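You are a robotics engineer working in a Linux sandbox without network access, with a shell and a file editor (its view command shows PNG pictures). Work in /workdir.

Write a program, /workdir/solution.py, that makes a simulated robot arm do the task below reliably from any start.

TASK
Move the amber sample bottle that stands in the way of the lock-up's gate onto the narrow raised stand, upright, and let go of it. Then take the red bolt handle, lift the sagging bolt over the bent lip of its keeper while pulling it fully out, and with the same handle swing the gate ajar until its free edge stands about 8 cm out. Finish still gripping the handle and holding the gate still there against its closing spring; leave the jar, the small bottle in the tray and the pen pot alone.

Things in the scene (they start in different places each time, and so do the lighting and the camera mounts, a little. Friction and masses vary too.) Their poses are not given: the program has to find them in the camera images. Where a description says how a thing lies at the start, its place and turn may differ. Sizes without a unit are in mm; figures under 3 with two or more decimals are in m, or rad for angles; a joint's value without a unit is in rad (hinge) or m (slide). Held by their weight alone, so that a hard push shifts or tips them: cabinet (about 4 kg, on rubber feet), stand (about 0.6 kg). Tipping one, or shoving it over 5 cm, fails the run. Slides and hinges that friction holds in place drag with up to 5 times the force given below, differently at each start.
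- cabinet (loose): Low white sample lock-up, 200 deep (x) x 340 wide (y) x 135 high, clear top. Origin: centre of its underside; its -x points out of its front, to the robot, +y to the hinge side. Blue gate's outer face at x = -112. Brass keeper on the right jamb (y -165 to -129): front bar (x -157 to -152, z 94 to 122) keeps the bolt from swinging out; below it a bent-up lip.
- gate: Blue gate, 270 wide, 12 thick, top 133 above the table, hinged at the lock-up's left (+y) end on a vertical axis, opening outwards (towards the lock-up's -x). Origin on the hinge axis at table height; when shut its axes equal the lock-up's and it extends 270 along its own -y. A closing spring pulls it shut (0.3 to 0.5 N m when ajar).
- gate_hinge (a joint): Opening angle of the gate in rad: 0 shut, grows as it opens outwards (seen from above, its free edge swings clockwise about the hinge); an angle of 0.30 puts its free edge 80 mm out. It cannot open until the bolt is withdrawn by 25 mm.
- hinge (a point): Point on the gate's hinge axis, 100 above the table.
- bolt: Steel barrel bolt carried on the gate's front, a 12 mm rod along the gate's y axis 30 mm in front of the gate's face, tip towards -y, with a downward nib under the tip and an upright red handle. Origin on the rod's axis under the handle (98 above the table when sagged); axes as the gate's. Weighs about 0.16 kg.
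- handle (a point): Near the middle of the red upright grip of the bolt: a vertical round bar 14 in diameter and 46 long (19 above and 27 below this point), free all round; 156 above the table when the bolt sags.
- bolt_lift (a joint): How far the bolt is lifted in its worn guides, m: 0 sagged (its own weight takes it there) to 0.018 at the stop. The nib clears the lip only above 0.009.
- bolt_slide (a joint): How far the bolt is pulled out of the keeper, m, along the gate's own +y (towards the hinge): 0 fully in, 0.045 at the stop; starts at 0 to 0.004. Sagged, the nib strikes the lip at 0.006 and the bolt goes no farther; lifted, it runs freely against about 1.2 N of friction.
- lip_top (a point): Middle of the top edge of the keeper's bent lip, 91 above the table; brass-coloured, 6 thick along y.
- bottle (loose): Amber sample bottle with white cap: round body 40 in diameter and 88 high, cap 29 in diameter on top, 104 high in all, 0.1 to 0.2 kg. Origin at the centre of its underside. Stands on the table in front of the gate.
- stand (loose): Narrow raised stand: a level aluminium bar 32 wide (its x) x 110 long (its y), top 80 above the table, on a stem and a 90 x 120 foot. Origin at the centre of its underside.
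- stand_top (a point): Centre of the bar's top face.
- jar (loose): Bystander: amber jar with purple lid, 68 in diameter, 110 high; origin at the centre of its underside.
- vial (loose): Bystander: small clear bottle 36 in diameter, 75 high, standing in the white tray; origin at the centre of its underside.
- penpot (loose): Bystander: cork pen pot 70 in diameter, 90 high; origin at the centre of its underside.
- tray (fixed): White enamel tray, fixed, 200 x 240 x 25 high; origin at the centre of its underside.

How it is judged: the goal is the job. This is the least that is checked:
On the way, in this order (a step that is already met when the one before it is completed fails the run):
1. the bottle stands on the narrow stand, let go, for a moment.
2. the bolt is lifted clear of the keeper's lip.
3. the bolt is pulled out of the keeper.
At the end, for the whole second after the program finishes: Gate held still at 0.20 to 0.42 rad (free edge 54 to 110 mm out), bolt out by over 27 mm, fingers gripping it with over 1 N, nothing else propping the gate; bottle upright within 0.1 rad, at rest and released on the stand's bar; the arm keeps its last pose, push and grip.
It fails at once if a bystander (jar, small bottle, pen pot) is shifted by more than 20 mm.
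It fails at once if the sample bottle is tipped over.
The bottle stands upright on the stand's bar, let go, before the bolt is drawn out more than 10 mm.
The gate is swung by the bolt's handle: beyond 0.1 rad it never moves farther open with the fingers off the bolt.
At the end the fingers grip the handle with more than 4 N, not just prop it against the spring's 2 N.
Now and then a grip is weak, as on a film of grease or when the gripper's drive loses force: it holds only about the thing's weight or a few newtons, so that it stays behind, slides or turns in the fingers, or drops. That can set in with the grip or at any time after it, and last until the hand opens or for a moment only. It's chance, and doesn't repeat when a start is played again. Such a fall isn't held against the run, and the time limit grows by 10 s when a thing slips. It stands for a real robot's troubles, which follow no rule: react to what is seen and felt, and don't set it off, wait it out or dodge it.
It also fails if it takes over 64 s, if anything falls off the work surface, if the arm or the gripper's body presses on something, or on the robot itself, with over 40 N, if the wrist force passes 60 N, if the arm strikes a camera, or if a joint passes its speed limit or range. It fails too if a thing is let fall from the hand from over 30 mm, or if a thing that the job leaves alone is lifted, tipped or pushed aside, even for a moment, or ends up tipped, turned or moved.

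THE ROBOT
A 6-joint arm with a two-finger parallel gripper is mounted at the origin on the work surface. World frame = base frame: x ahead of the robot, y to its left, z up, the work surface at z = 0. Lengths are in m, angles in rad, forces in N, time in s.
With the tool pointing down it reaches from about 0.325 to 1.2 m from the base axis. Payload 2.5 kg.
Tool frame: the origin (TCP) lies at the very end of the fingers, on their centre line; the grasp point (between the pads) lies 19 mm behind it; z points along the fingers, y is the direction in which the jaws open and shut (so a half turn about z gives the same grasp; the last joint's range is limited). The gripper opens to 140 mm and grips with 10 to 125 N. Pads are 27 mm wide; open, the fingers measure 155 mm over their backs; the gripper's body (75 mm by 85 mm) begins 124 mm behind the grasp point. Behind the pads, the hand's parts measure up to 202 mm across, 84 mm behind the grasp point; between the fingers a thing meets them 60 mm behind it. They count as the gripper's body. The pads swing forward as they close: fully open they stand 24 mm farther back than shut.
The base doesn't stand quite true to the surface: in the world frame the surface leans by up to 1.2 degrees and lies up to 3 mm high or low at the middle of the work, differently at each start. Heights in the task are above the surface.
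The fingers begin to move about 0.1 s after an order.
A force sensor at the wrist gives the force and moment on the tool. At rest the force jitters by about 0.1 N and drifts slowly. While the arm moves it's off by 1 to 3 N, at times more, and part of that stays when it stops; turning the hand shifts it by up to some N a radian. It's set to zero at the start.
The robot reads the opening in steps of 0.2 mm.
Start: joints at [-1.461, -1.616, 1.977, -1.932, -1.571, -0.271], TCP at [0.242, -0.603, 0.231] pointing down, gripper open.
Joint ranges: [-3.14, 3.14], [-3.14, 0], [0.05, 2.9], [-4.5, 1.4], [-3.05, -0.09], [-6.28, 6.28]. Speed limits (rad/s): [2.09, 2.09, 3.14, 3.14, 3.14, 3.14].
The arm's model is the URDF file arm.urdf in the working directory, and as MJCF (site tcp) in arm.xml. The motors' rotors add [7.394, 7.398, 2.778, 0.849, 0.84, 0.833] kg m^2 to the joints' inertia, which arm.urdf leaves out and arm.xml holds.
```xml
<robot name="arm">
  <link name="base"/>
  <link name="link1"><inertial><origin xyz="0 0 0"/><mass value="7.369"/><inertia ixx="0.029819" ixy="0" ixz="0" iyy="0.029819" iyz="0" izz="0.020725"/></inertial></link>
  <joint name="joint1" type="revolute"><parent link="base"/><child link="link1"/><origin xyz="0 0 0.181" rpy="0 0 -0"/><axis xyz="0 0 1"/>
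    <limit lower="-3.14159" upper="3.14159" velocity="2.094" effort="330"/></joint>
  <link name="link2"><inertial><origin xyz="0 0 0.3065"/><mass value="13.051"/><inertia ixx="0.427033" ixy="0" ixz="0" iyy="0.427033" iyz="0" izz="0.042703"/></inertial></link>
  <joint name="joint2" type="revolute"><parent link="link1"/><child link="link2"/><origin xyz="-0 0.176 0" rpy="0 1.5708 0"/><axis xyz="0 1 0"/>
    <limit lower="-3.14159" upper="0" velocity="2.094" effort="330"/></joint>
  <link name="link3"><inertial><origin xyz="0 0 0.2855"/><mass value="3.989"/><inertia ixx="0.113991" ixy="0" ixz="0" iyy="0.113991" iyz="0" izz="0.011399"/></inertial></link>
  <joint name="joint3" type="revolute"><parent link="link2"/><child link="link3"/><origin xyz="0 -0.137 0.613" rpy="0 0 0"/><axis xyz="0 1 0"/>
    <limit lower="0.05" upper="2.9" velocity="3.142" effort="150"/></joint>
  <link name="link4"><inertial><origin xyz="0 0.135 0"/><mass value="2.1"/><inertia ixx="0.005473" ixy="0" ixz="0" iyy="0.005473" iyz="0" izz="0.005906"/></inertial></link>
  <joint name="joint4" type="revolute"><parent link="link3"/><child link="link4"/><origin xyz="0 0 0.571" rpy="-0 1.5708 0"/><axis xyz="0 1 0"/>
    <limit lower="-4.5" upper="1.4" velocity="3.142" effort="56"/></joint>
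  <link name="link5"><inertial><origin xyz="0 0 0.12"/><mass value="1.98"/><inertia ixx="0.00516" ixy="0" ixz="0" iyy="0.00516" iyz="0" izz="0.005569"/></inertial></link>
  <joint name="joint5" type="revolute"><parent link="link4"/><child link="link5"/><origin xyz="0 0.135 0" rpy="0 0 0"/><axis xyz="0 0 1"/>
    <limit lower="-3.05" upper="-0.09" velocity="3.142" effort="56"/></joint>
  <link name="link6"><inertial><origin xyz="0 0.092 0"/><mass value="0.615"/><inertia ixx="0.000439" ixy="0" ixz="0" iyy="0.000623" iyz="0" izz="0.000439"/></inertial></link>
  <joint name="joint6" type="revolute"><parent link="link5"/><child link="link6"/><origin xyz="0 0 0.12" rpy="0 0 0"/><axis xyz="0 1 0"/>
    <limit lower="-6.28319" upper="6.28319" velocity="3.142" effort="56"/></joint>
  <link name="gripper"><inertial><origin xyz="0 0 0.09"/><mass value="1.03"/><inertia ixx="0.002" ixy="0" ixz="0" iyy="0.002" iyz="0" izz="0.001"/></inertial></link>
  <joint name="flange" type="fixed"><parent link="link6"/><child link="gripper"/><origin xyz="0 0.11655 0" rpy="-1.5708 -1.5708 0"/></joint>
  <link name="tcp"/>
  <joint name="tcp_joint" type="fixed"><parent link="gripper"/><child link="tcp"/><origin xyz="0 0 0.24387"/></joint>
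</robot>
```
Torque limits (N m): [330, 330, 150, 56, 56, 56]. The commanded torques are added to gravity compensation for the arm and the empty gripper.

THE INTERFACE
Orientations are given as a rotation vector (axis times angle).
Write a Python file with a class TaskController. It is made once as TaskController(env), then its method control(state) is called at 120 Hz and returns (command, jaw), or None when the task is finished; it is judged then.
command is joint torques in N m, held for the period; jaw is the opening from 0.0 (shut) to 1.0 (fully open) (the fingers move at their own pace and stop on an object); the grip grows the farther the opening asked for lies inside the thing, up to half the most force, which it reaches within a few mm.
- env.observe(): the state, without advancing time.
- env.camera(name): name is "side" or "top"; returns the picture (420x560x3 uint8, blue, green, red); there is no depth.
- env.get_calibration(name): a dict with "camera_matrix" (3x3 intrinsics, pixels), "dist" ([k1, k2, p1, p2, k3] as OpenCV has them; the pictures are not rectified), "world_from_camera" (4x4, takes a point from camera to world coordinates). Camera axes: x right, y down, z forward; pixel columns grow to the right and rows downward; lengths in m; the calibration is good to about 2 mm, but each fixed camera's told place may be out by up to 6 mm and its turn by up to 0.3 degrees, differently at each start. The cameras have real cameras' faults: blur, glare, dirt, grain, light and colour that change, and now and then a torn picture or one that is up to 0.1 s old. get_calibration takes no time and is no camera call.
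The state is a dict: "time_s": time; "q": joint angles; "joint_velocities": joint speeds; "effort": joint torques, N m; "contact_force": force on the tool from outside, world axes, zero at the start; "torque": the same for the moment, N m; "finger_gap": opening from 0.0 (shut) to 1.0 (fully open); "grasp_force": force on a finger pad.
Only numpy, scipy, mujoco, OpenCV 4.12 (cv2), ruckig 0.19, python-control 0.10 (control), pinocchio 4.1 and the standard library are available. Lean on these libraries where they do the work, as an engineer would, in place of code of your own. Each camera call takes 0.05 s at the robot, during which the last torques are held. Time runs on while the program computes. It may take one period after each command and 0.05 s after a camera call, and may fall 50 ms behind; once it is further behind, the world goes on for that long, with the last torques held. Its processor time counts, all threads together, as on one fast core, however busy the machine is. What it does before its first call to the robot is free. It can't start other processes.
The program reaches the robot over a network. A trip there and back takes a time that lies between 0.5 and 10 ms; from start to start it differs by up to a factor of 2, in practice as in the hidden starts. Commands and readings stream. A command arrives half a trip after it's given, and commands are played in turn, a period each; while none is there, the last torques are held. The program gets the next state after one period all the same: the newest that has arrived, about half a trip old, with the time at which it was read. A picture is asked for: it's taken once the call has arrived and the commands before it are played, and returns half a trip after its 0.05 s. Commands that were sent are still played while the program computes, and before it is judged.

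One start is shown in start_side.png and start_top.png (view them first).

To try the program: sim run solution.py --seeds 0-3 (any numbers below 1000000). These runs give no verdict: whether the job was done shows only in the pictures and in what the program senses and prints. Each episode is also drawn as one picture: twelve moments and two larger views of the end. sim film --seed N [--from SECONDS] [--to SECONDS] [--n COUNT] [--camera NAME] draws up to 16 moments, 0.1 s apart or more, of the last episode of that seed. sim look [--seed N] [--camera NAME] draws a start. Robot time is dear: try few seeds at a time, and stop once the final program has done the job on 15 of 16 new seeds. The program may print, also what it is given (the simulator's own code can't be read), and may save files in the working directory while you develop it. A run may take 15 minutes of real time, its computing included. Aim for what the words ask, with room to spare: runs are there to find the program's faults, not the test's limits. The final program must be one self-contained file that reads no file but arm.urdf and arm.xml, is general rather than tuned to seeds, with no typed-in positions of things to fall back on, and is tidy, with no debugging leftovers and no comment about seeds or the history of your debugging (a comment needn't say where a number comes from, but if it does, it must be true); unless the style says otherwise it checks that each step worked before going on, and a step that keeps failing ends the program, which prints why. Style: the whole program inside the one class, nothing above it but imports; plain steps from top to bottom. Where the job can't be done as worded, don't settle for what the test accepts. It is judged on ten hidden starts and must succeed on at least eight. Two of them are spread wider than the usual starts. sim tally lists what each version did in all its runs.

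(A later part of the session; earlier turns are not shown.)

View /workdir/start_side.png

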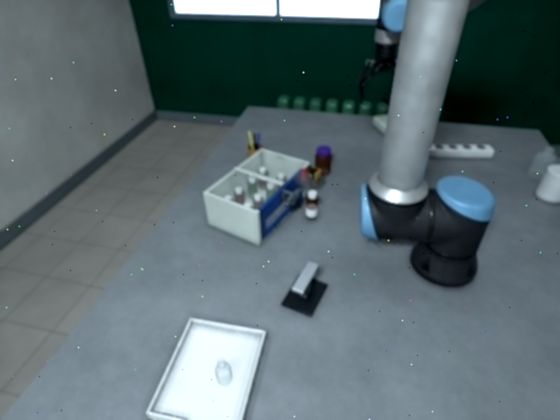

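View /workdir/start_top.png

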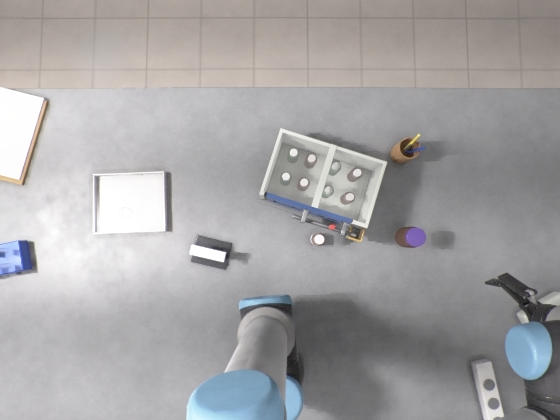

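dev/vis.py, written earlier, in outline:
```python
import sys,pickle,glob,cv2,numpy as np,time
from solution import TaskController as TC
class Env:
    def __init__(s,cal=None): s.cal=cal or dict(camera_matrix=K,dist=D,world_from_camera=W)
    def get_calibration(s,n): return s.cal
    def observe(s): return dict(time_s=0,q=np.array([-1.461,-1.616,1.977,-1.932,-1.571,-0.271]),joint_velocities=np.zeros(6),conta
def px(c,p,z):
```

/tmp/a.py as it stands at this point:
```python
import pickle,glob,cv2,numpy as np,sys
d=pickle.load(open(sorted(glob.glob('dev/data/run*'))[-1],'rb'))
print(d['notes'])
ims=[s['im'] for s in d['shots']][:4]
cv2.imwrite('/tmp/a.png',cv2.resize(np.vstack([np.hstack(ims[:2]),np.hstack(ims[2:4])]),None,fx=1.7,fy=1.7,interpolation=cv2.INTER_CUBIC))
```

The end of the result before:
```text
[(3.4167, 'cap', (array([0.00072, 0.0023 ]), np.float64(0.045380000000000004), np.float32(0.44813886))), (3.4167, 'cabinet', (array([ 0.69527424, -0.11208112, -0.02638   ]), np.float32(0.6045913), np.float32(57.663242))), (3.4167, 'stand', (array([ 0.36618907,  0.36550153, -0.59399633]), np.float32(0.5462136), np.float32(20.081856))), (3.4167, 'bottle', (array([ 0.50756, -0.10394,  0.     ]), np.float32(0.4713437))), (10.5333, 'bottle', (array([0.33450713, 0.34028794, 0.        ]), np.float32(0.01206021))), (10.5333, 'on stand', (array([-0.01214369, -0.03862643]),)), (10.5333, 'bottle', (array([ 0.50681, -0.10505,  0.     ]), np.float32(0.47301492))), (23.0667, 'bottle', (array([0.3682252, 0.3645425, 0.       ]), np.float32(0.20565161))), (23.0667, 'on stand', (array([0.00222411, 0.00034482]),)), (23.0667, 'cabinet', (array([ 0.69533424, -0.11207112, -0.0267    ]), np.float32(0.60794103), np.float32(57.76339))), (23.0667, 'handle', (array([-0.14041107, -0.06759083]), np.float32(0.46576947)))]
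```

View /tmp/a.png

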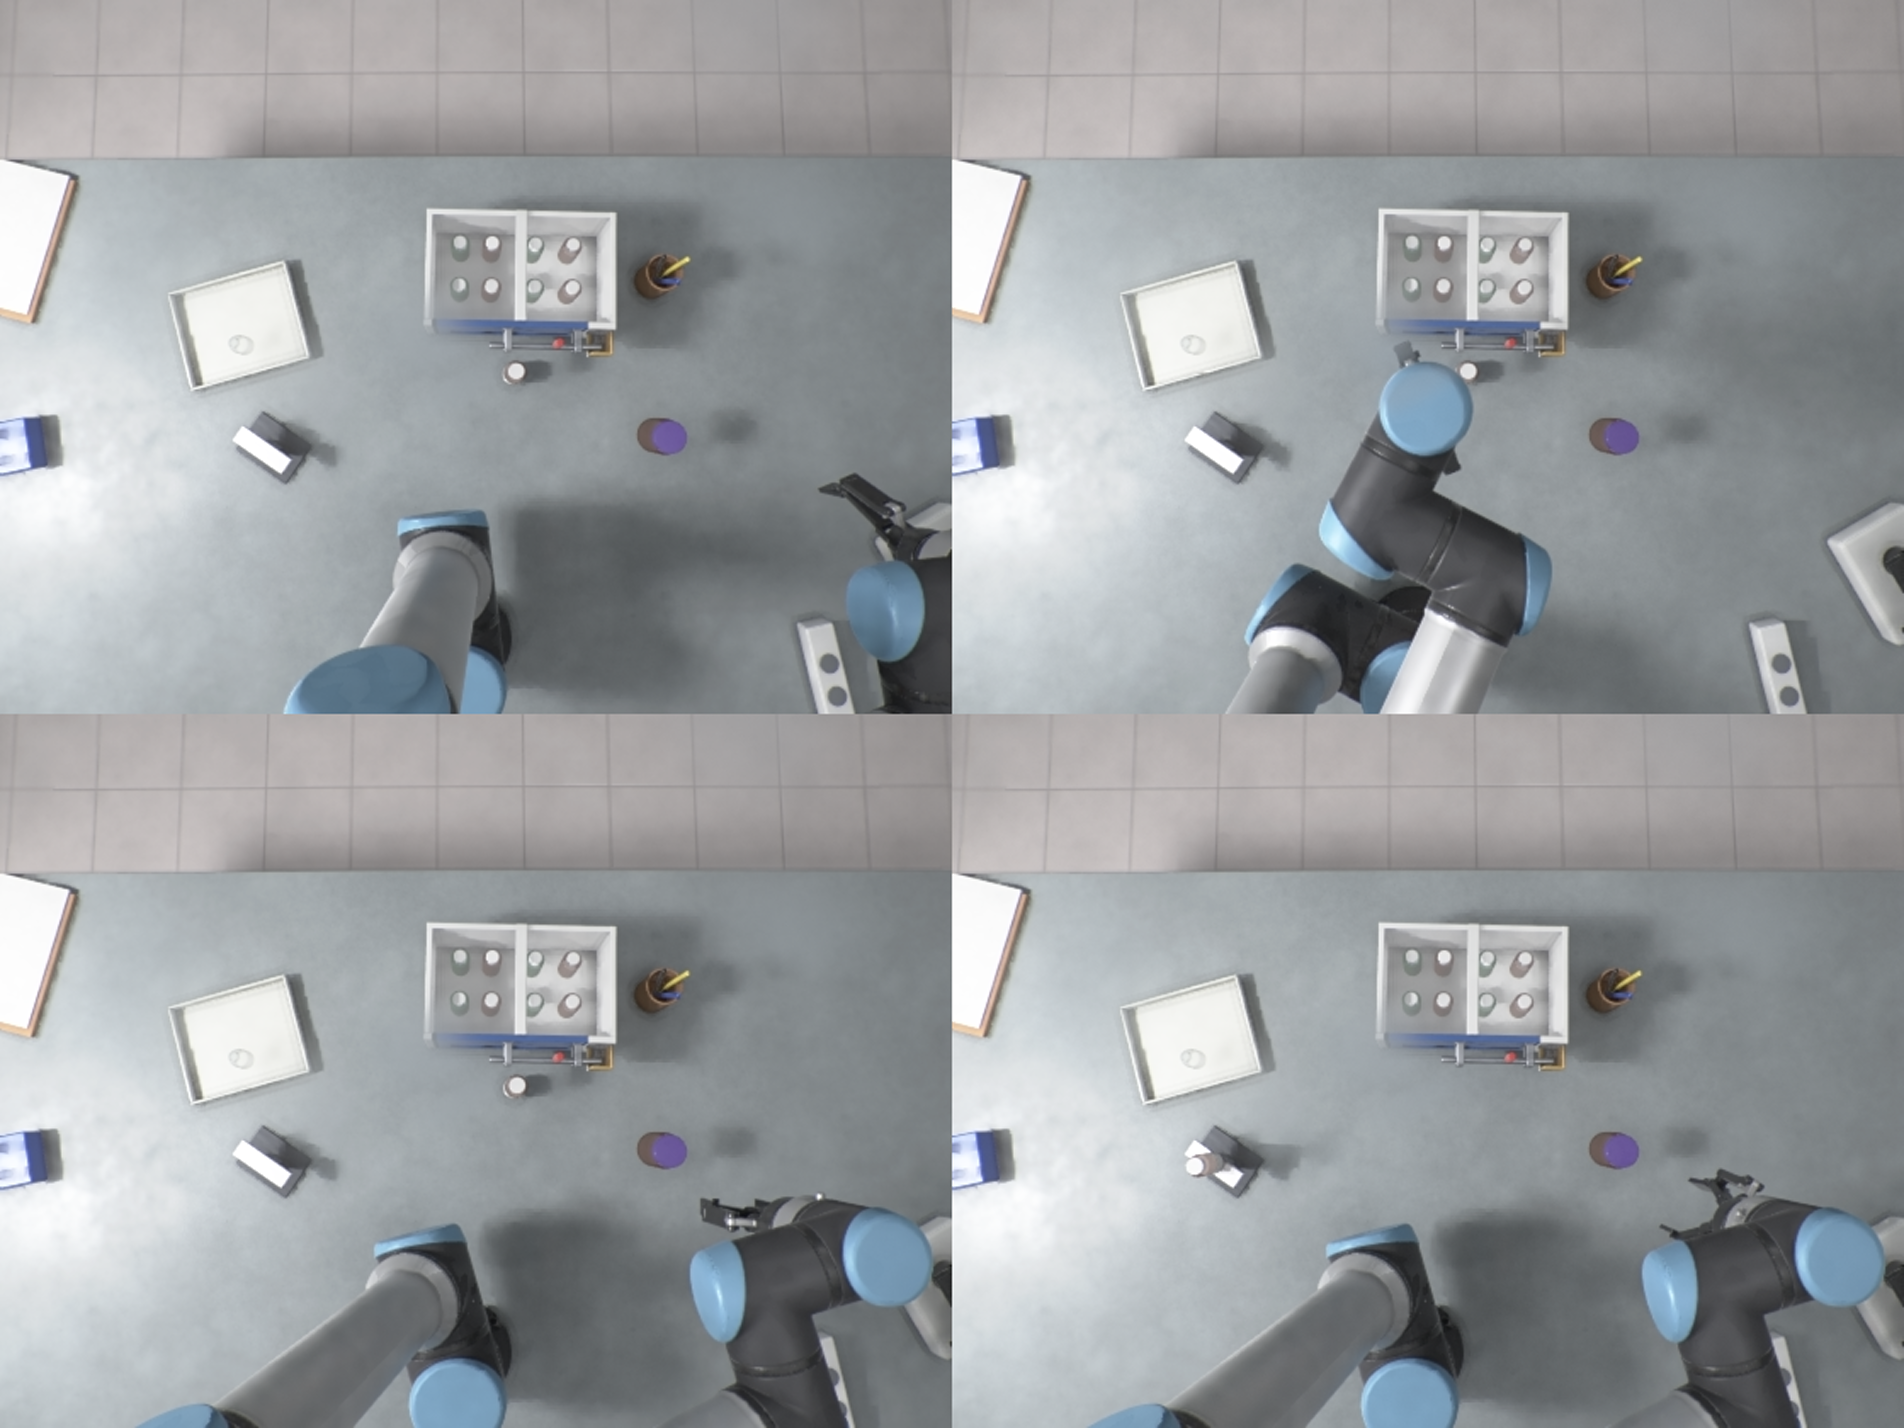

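```bash
cd /workdir; cat > /tmp/a.py <<'E'
import pickle,glob,cv2,numpy as np,sys,mujoco
sys.path[:0]=['.','dev']
from vis import *
np.set_printoptions(precision=2,suppress=True,linewidth=200)
d=pickle.load(open(sorted(glob.glob('dev/data/run*'))[-1],'rb'))
L=d['log']; t=np.array([r[0] for r in L]); Q=np.array([r[8] for r in L])
c=TC(Env())
for i in range(100,360,12):
    v=(Q[i+4]-Q[i-4])/(8/120); a=(Q[i+8]-2*Q[i]+Q[i-8])/(8/120)**2
    c.sense(dict(time_s=0,q=Q[i],joint_velocities=v,contact_force=np.zeros(3),finger_gap=1,grasp_force=0))
    c.plan.current_position=list(L[i-1][2]); vr=(L[i][2]-L[i-2][2])*60; c.plan.current_velocity=list(vr); c.plan.current_acceleration=list((L[i][2]-2*L[i-1][2]+L[i-2][2])*14400)
    c.aim(L[400][2] if 0 else L[300][2])
    tau=c.torques(); c.data.qacc[:]=a; mujoco.mj_inverse(c.model,c.data)
    print('%.2f'%t[i],v*1000,tau-c.data.qfrc_inverse)
d=pickle.load(open(sorted(glob.glob('dev/data/exp1*'))[-1],'rb')); L=np.array(d['log'])
for i in range(48,560,12):
    c.data.qpos[:]=L[i,1:7]; c.data.qvel[:]=L[i,7:13]; c.data.qacc[:]=(L[i+5,7:13]-L[i-5,7:13])*12; mujoco.mj_inverse(c.model,c.data)
    print('%.2f'%L[i,0],L[i,7:13],L[i-6:i+4,19:25].mean(0)-c.data.qfrc_inverse)
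E
python /tmp/a.py
```

```text
1.10 [ 628.82 -495.28  305.43  200.5    23.58  626.5 ] [ 0.79 -3.68  0.84  0.09 -0.08  0.09]
1.20 [ 716.77 -440.87  253.12  190.51   27.59  714.86] [ 1.15 -3.71  0.77  0.11 -0.09  0.13]
1.30 [ 811.29 -370.42  199.4   164.37   30.72  808.51] [ 1.51 -3.4   0.81  0.15 -0.1   0.19]
1.40 [ 906.9  -281.37  145.7   122.66   33.11  904.53] [ 2.1  -3.44  0.49  0.07 -0.11  0.23]
1.50 [ 996.14 -176.66   90.45   63.75   35.59  994.52] [ 2.66 -3.15  0.57  0.11 -0.1   0.27]
1.60 [1071.71  -62.3    36.03   -4.8    36.15 1068.68] [ 3.22 -2.71  0.52  0.11 -0.13  0.38]
1.70 [1067.9    52.13  -16.45  -70.96   37.17 1065.14] [ 3.11 -1.33  0.26  0.08  0.09  0.35]
1.80 [763.33  98.47 -39.99 -87.03  34.62 760.79] [ 2.26 -2.85  0.45  0.1   0.01  0.26]
1.90 [392.95  68.13 -28.91 -56.55  15.71 394.32] [ 0.73 -3.    0.36  0.1   0.01  0.08]
2.00 [ 82.19  14.58  -6.7  -16.19 -11.87  86.27] [ 0.51 -1.78  0.33  0.07 -0.13  0.06]
2.10 [ 44.81  12.67  -6.02 -12.2  -38.15  50.76] [ 0.23  0.01 -0.1  -0.04 -0.01  0.02]
2.20 [ 51.31  17.97  -9.2  -12.49 -43.17  56.16] [ 0.22  0.14  0.04  0.02 -0.05  0.03]
2.30 [ 51.24  20.71 -10.68  -8.26 -44.26  54.84] [ 0.07  0.15 -0.11 -0.01 -0.    0.02]
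2.40 [ 46.53  21.67 -11.33  -6.99 -39.91  50.18] [ 0.18  0.12 -0.11 -0.01 -0.01  0.01]
2.50 [ 40.74  21.27 -12.42  -3.98 -35.15  43.68] [ 0.26  0.04  0.09  0.05 -0.02  0.03]
2.60 [ 34.34  19.29 -11.22  -0.69 -28.88  36.39] [ 0.12  0.14  0.02  0.   -0.04  0.02]
2.70 [ 28.48  17.26  -9.19  -0.4  -25.4   30.27] [ 0.17  0.01 -0.24 -0.04  0.01  0.02]
2.80 [ 22.49  14.53  -8.79  -0.37 -18.94  24.07] [ 0.07 -0.01  0.03  0.03 -0.02  0.01]
2.90 [ 17.82  11.98  -7.1    1.93 -15.62  18.45] [ 0.13  0.15 -0.06 -0.02 -0.01  0.02]
3.00 [ 13.74   9.81  -5.87   0.86 -11.98  15.09] [ 0.08 -0.1   0.05  0.04 -0.01  0.  ]
3.10 [ 12.2    8.35  -4.97   0.58 -10.34  13.04] [-7.01 -5.96  1.63  0.07  0.54 -0.76]
3.56 [  1.56  14.68  -7.24   1.41  -6.66 -61.32] [ 8.85  2.12 -0.74  0.21 -0.51  1.44]
0.62 [-0.01 -0.    0.    0.    0.   -0.  ] [ 2.47  0.64 -0.11 -0.02 -0.04  0.09]
0.72 [ 0.03 -0.01  0.01  0.03  0.02  0.03] [-0.21  0.15 -0.2  -0.08 -0.05 -0.01]
0.82 [ 0.08 -0.03  0.03  0.11  0.07  0.1 ] [-0.03  0.44  0.13  0.04 -0.02  0.02]
0.92 [ 0.16 -0.05  0.07  0.23  0.15  0.21] [ 0.77 -0.1   0.3   0.11  0.03  0.09]
1.02 [ 0.25 -0.08  0.11  0.35  0.23  0.33] [ 1.23 -0.08  0.05  0.16  0.13  0.17]
1.12 [ 0.34 -0.11  0.14  0.48  0.31  0.45] [ 1.66 -0.6   0.11  0.27  0.16  0.27]
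1.22 [ 0.42 -0.14  0.18  0.6   0.38  0.56] [ 2.15 -0.6   0.42  0.35  0.23  0.31]
1.32 [ 0.48 -0.16  0.21  0.69  0.44  0.65] [ 2.54 -0.85  0.44  0.39  0.25  0.39]
1.42 [ 0.52 -0.17  0.22  0.75  0.48  0.7 ] [ 2.76 -1.2   0.71  0.46  0.31  0.42]
1.52 [ 0.54 -0.18  0.23  0.77  0.5   0.72] [ 2.98 -1.09  0.38  0.47  0.33  0.42]
1.62 [ 0.53 -0.17  0.23  0.75  0.49  0.71] [ 2.49 -0.38  0.58  0.47  0.3   0.41]
1.72 [ 0.49 -0.16  0.21  0.7   0.45  0.66] [ 2.75 -0.72  0.42  0.46  0.29  0.38]
1.82 [ 0.43 -0.14  0.18  0.62  0.4   0.58] [ 2.6  -0.85  0.43  0.45  0.27  0.33]
1.92 [ 0.35 -0.12  0.15  0.51  0.33  0.47] [ 2.26 -0.53  0.34  0.35  0.24  0.29]
2.02 [ 0.27 -0.09  0.11  0.38  0.24  0.36] [ 1.24 -0.41  0.26  0.25  0.18  0.23]
2.12 [ 0.18 -0.06  0.08  0.25  0.16  0.23] [ 0.59 -0.18  0.07  0.15  0.12  0.15]
2.22 [ 0.09 -0.03  0.04  0.13  0.08  0.12] [ 0.29 -0.35  0.01  0.07  0.04  0.06]
2.32 [ 0.03 -0.01  0.01  0.04  0.03  0.04] [ 0.18  0.11  0.2   0.03 -0.01  0.01]
2.42 [ 0. -0. -0.  0. -0.  0.] [-0.24  0.16 -0.03 -0.    0.   -0.04]
2.52 [-0.  0.  0.  0. -0. -0.] [ 0.02  0.36  0.12 -0.03  0.02  0.01]
2.62 [-0. -0.  0. -0.  0. -0.] [-0.02 -0.38 -0.29 -0.01 -0.   -0.02]
2.72 [-0.  0. -0. -0. -0. -0.] [-0.2   0.47  0.01 -0.02 -0.02 -0.01]
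3.02 [ 0.01 -0.    0.    0.    0.   -0.  ] [-2.3   1.92 -0.65 -0.06 -0.01  0.03]
3.12 [ 0.07 -0.   -0.   -0.04 -0.03  0.08] [-0.38 -0.07 -0.13  0.    0.   -0.04]
3.23 [ 0.25 -0.01 -0.   -0.15 -0.1   0.3 ] [ 0.72  0.07 -0.14 -0.07 -0.02  0.07]
3.33 [ 0.5  -0.03 -0.   -0.3  -0.2   0.59] [ 2.1  -0.18  0.19 -0.14 -0.07  0.27]
3.42 [ 0.77 -0.04 -0.01 -0.45 -0.3   0.9 ] [ 3.5  -0.07 -0.05 -0.29 -0.17  0.48]
3.52 [ 1.03 -0.06 -0.01 -0.6  -0.4   1.2 ] [ 5.26 -0.39 -0.16 -0.36 -0.24  0.63]
3.62 [ 1.23 -0.07 -0.01 -0.73 -0.48  1.44] [ 6.81 -0.27 -0.02 -0.47 -0.31  0.84]
3.73 [ 1.37 -0.08 -0.01 -0.81 -0.54  1.6 ] [ 7.33 -0.75 -0.24 -0.52 -0.34  0.92]
3.83 [ 1.42 -0.08 -0.01 -0.84 -0.56  1.66] [ 7.66 -0.56 -0.06 -0.56 -0.33  0.98]
3.92 [ 1.39 -0.08 -0.01 -0.81 -0.54  1.62] [ 7.57 -0.51 -0.2  -0.53 -0.35  1.  ]
4.03 [ 1.27 -0.07 -0.01 -0.75 -0.5   1.48] [ 6.92 -0.47  0.06 -0.45 -0.3   0.92]
4.12 [ 1.07 -0.06 -0.01 -0.63 -0.42  1.25] [ 5.79 -0.5  -0.04 -0.43 -0.27  0.76]
4.22 [ 0.83 -0.04 -0.01 -0.48 -0.32  0.96] [ 4.72 -0.06  0.03 -0.32 -0.19  0.62]
4.33 [ 0.56 -0.03 -0.   -0.32 -0.22  0.65] [ 2.87  0.03  0.07 -0.2  -0.13  0.42]
4.42 [ 0.29 -0.02 -0.   -0.17 -0.12  0.34] [ 0.9   0.04  0.01 -0.1  -0.05  0.19]
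4.53 [ 0.1  -0.   -0.   -0.06 -0.04  0.11] [-0.2   0.51  0.12  0.02  0.03  0.  ]
4.62 [ 0.  0.  0. -0. -0.  0.] [-0.61  0.07 -0.1   0.05  0.03 -0.07]
4.72 [-0.   -0.    0.    0.    0.   -0.01] [ 0.02 -0.05  0.04 -0.   -0.01 -0.02]
4.83 [-0.    0.    0.    0.    0.   -0.01] [-0.1  -0.31 -0.13 -0.   -0.03 -0.01]
4.92 [-0.  0.  0.  0.  0. -0.] [-0.66  0.3  -0.11 -0.07  0.03 -0.02]
5.24 [ 0.01 -0.    0.    0.01 -0.    0.  ] [-0.93  2.9   0.69 -0.19  0.07 -0.01]
```

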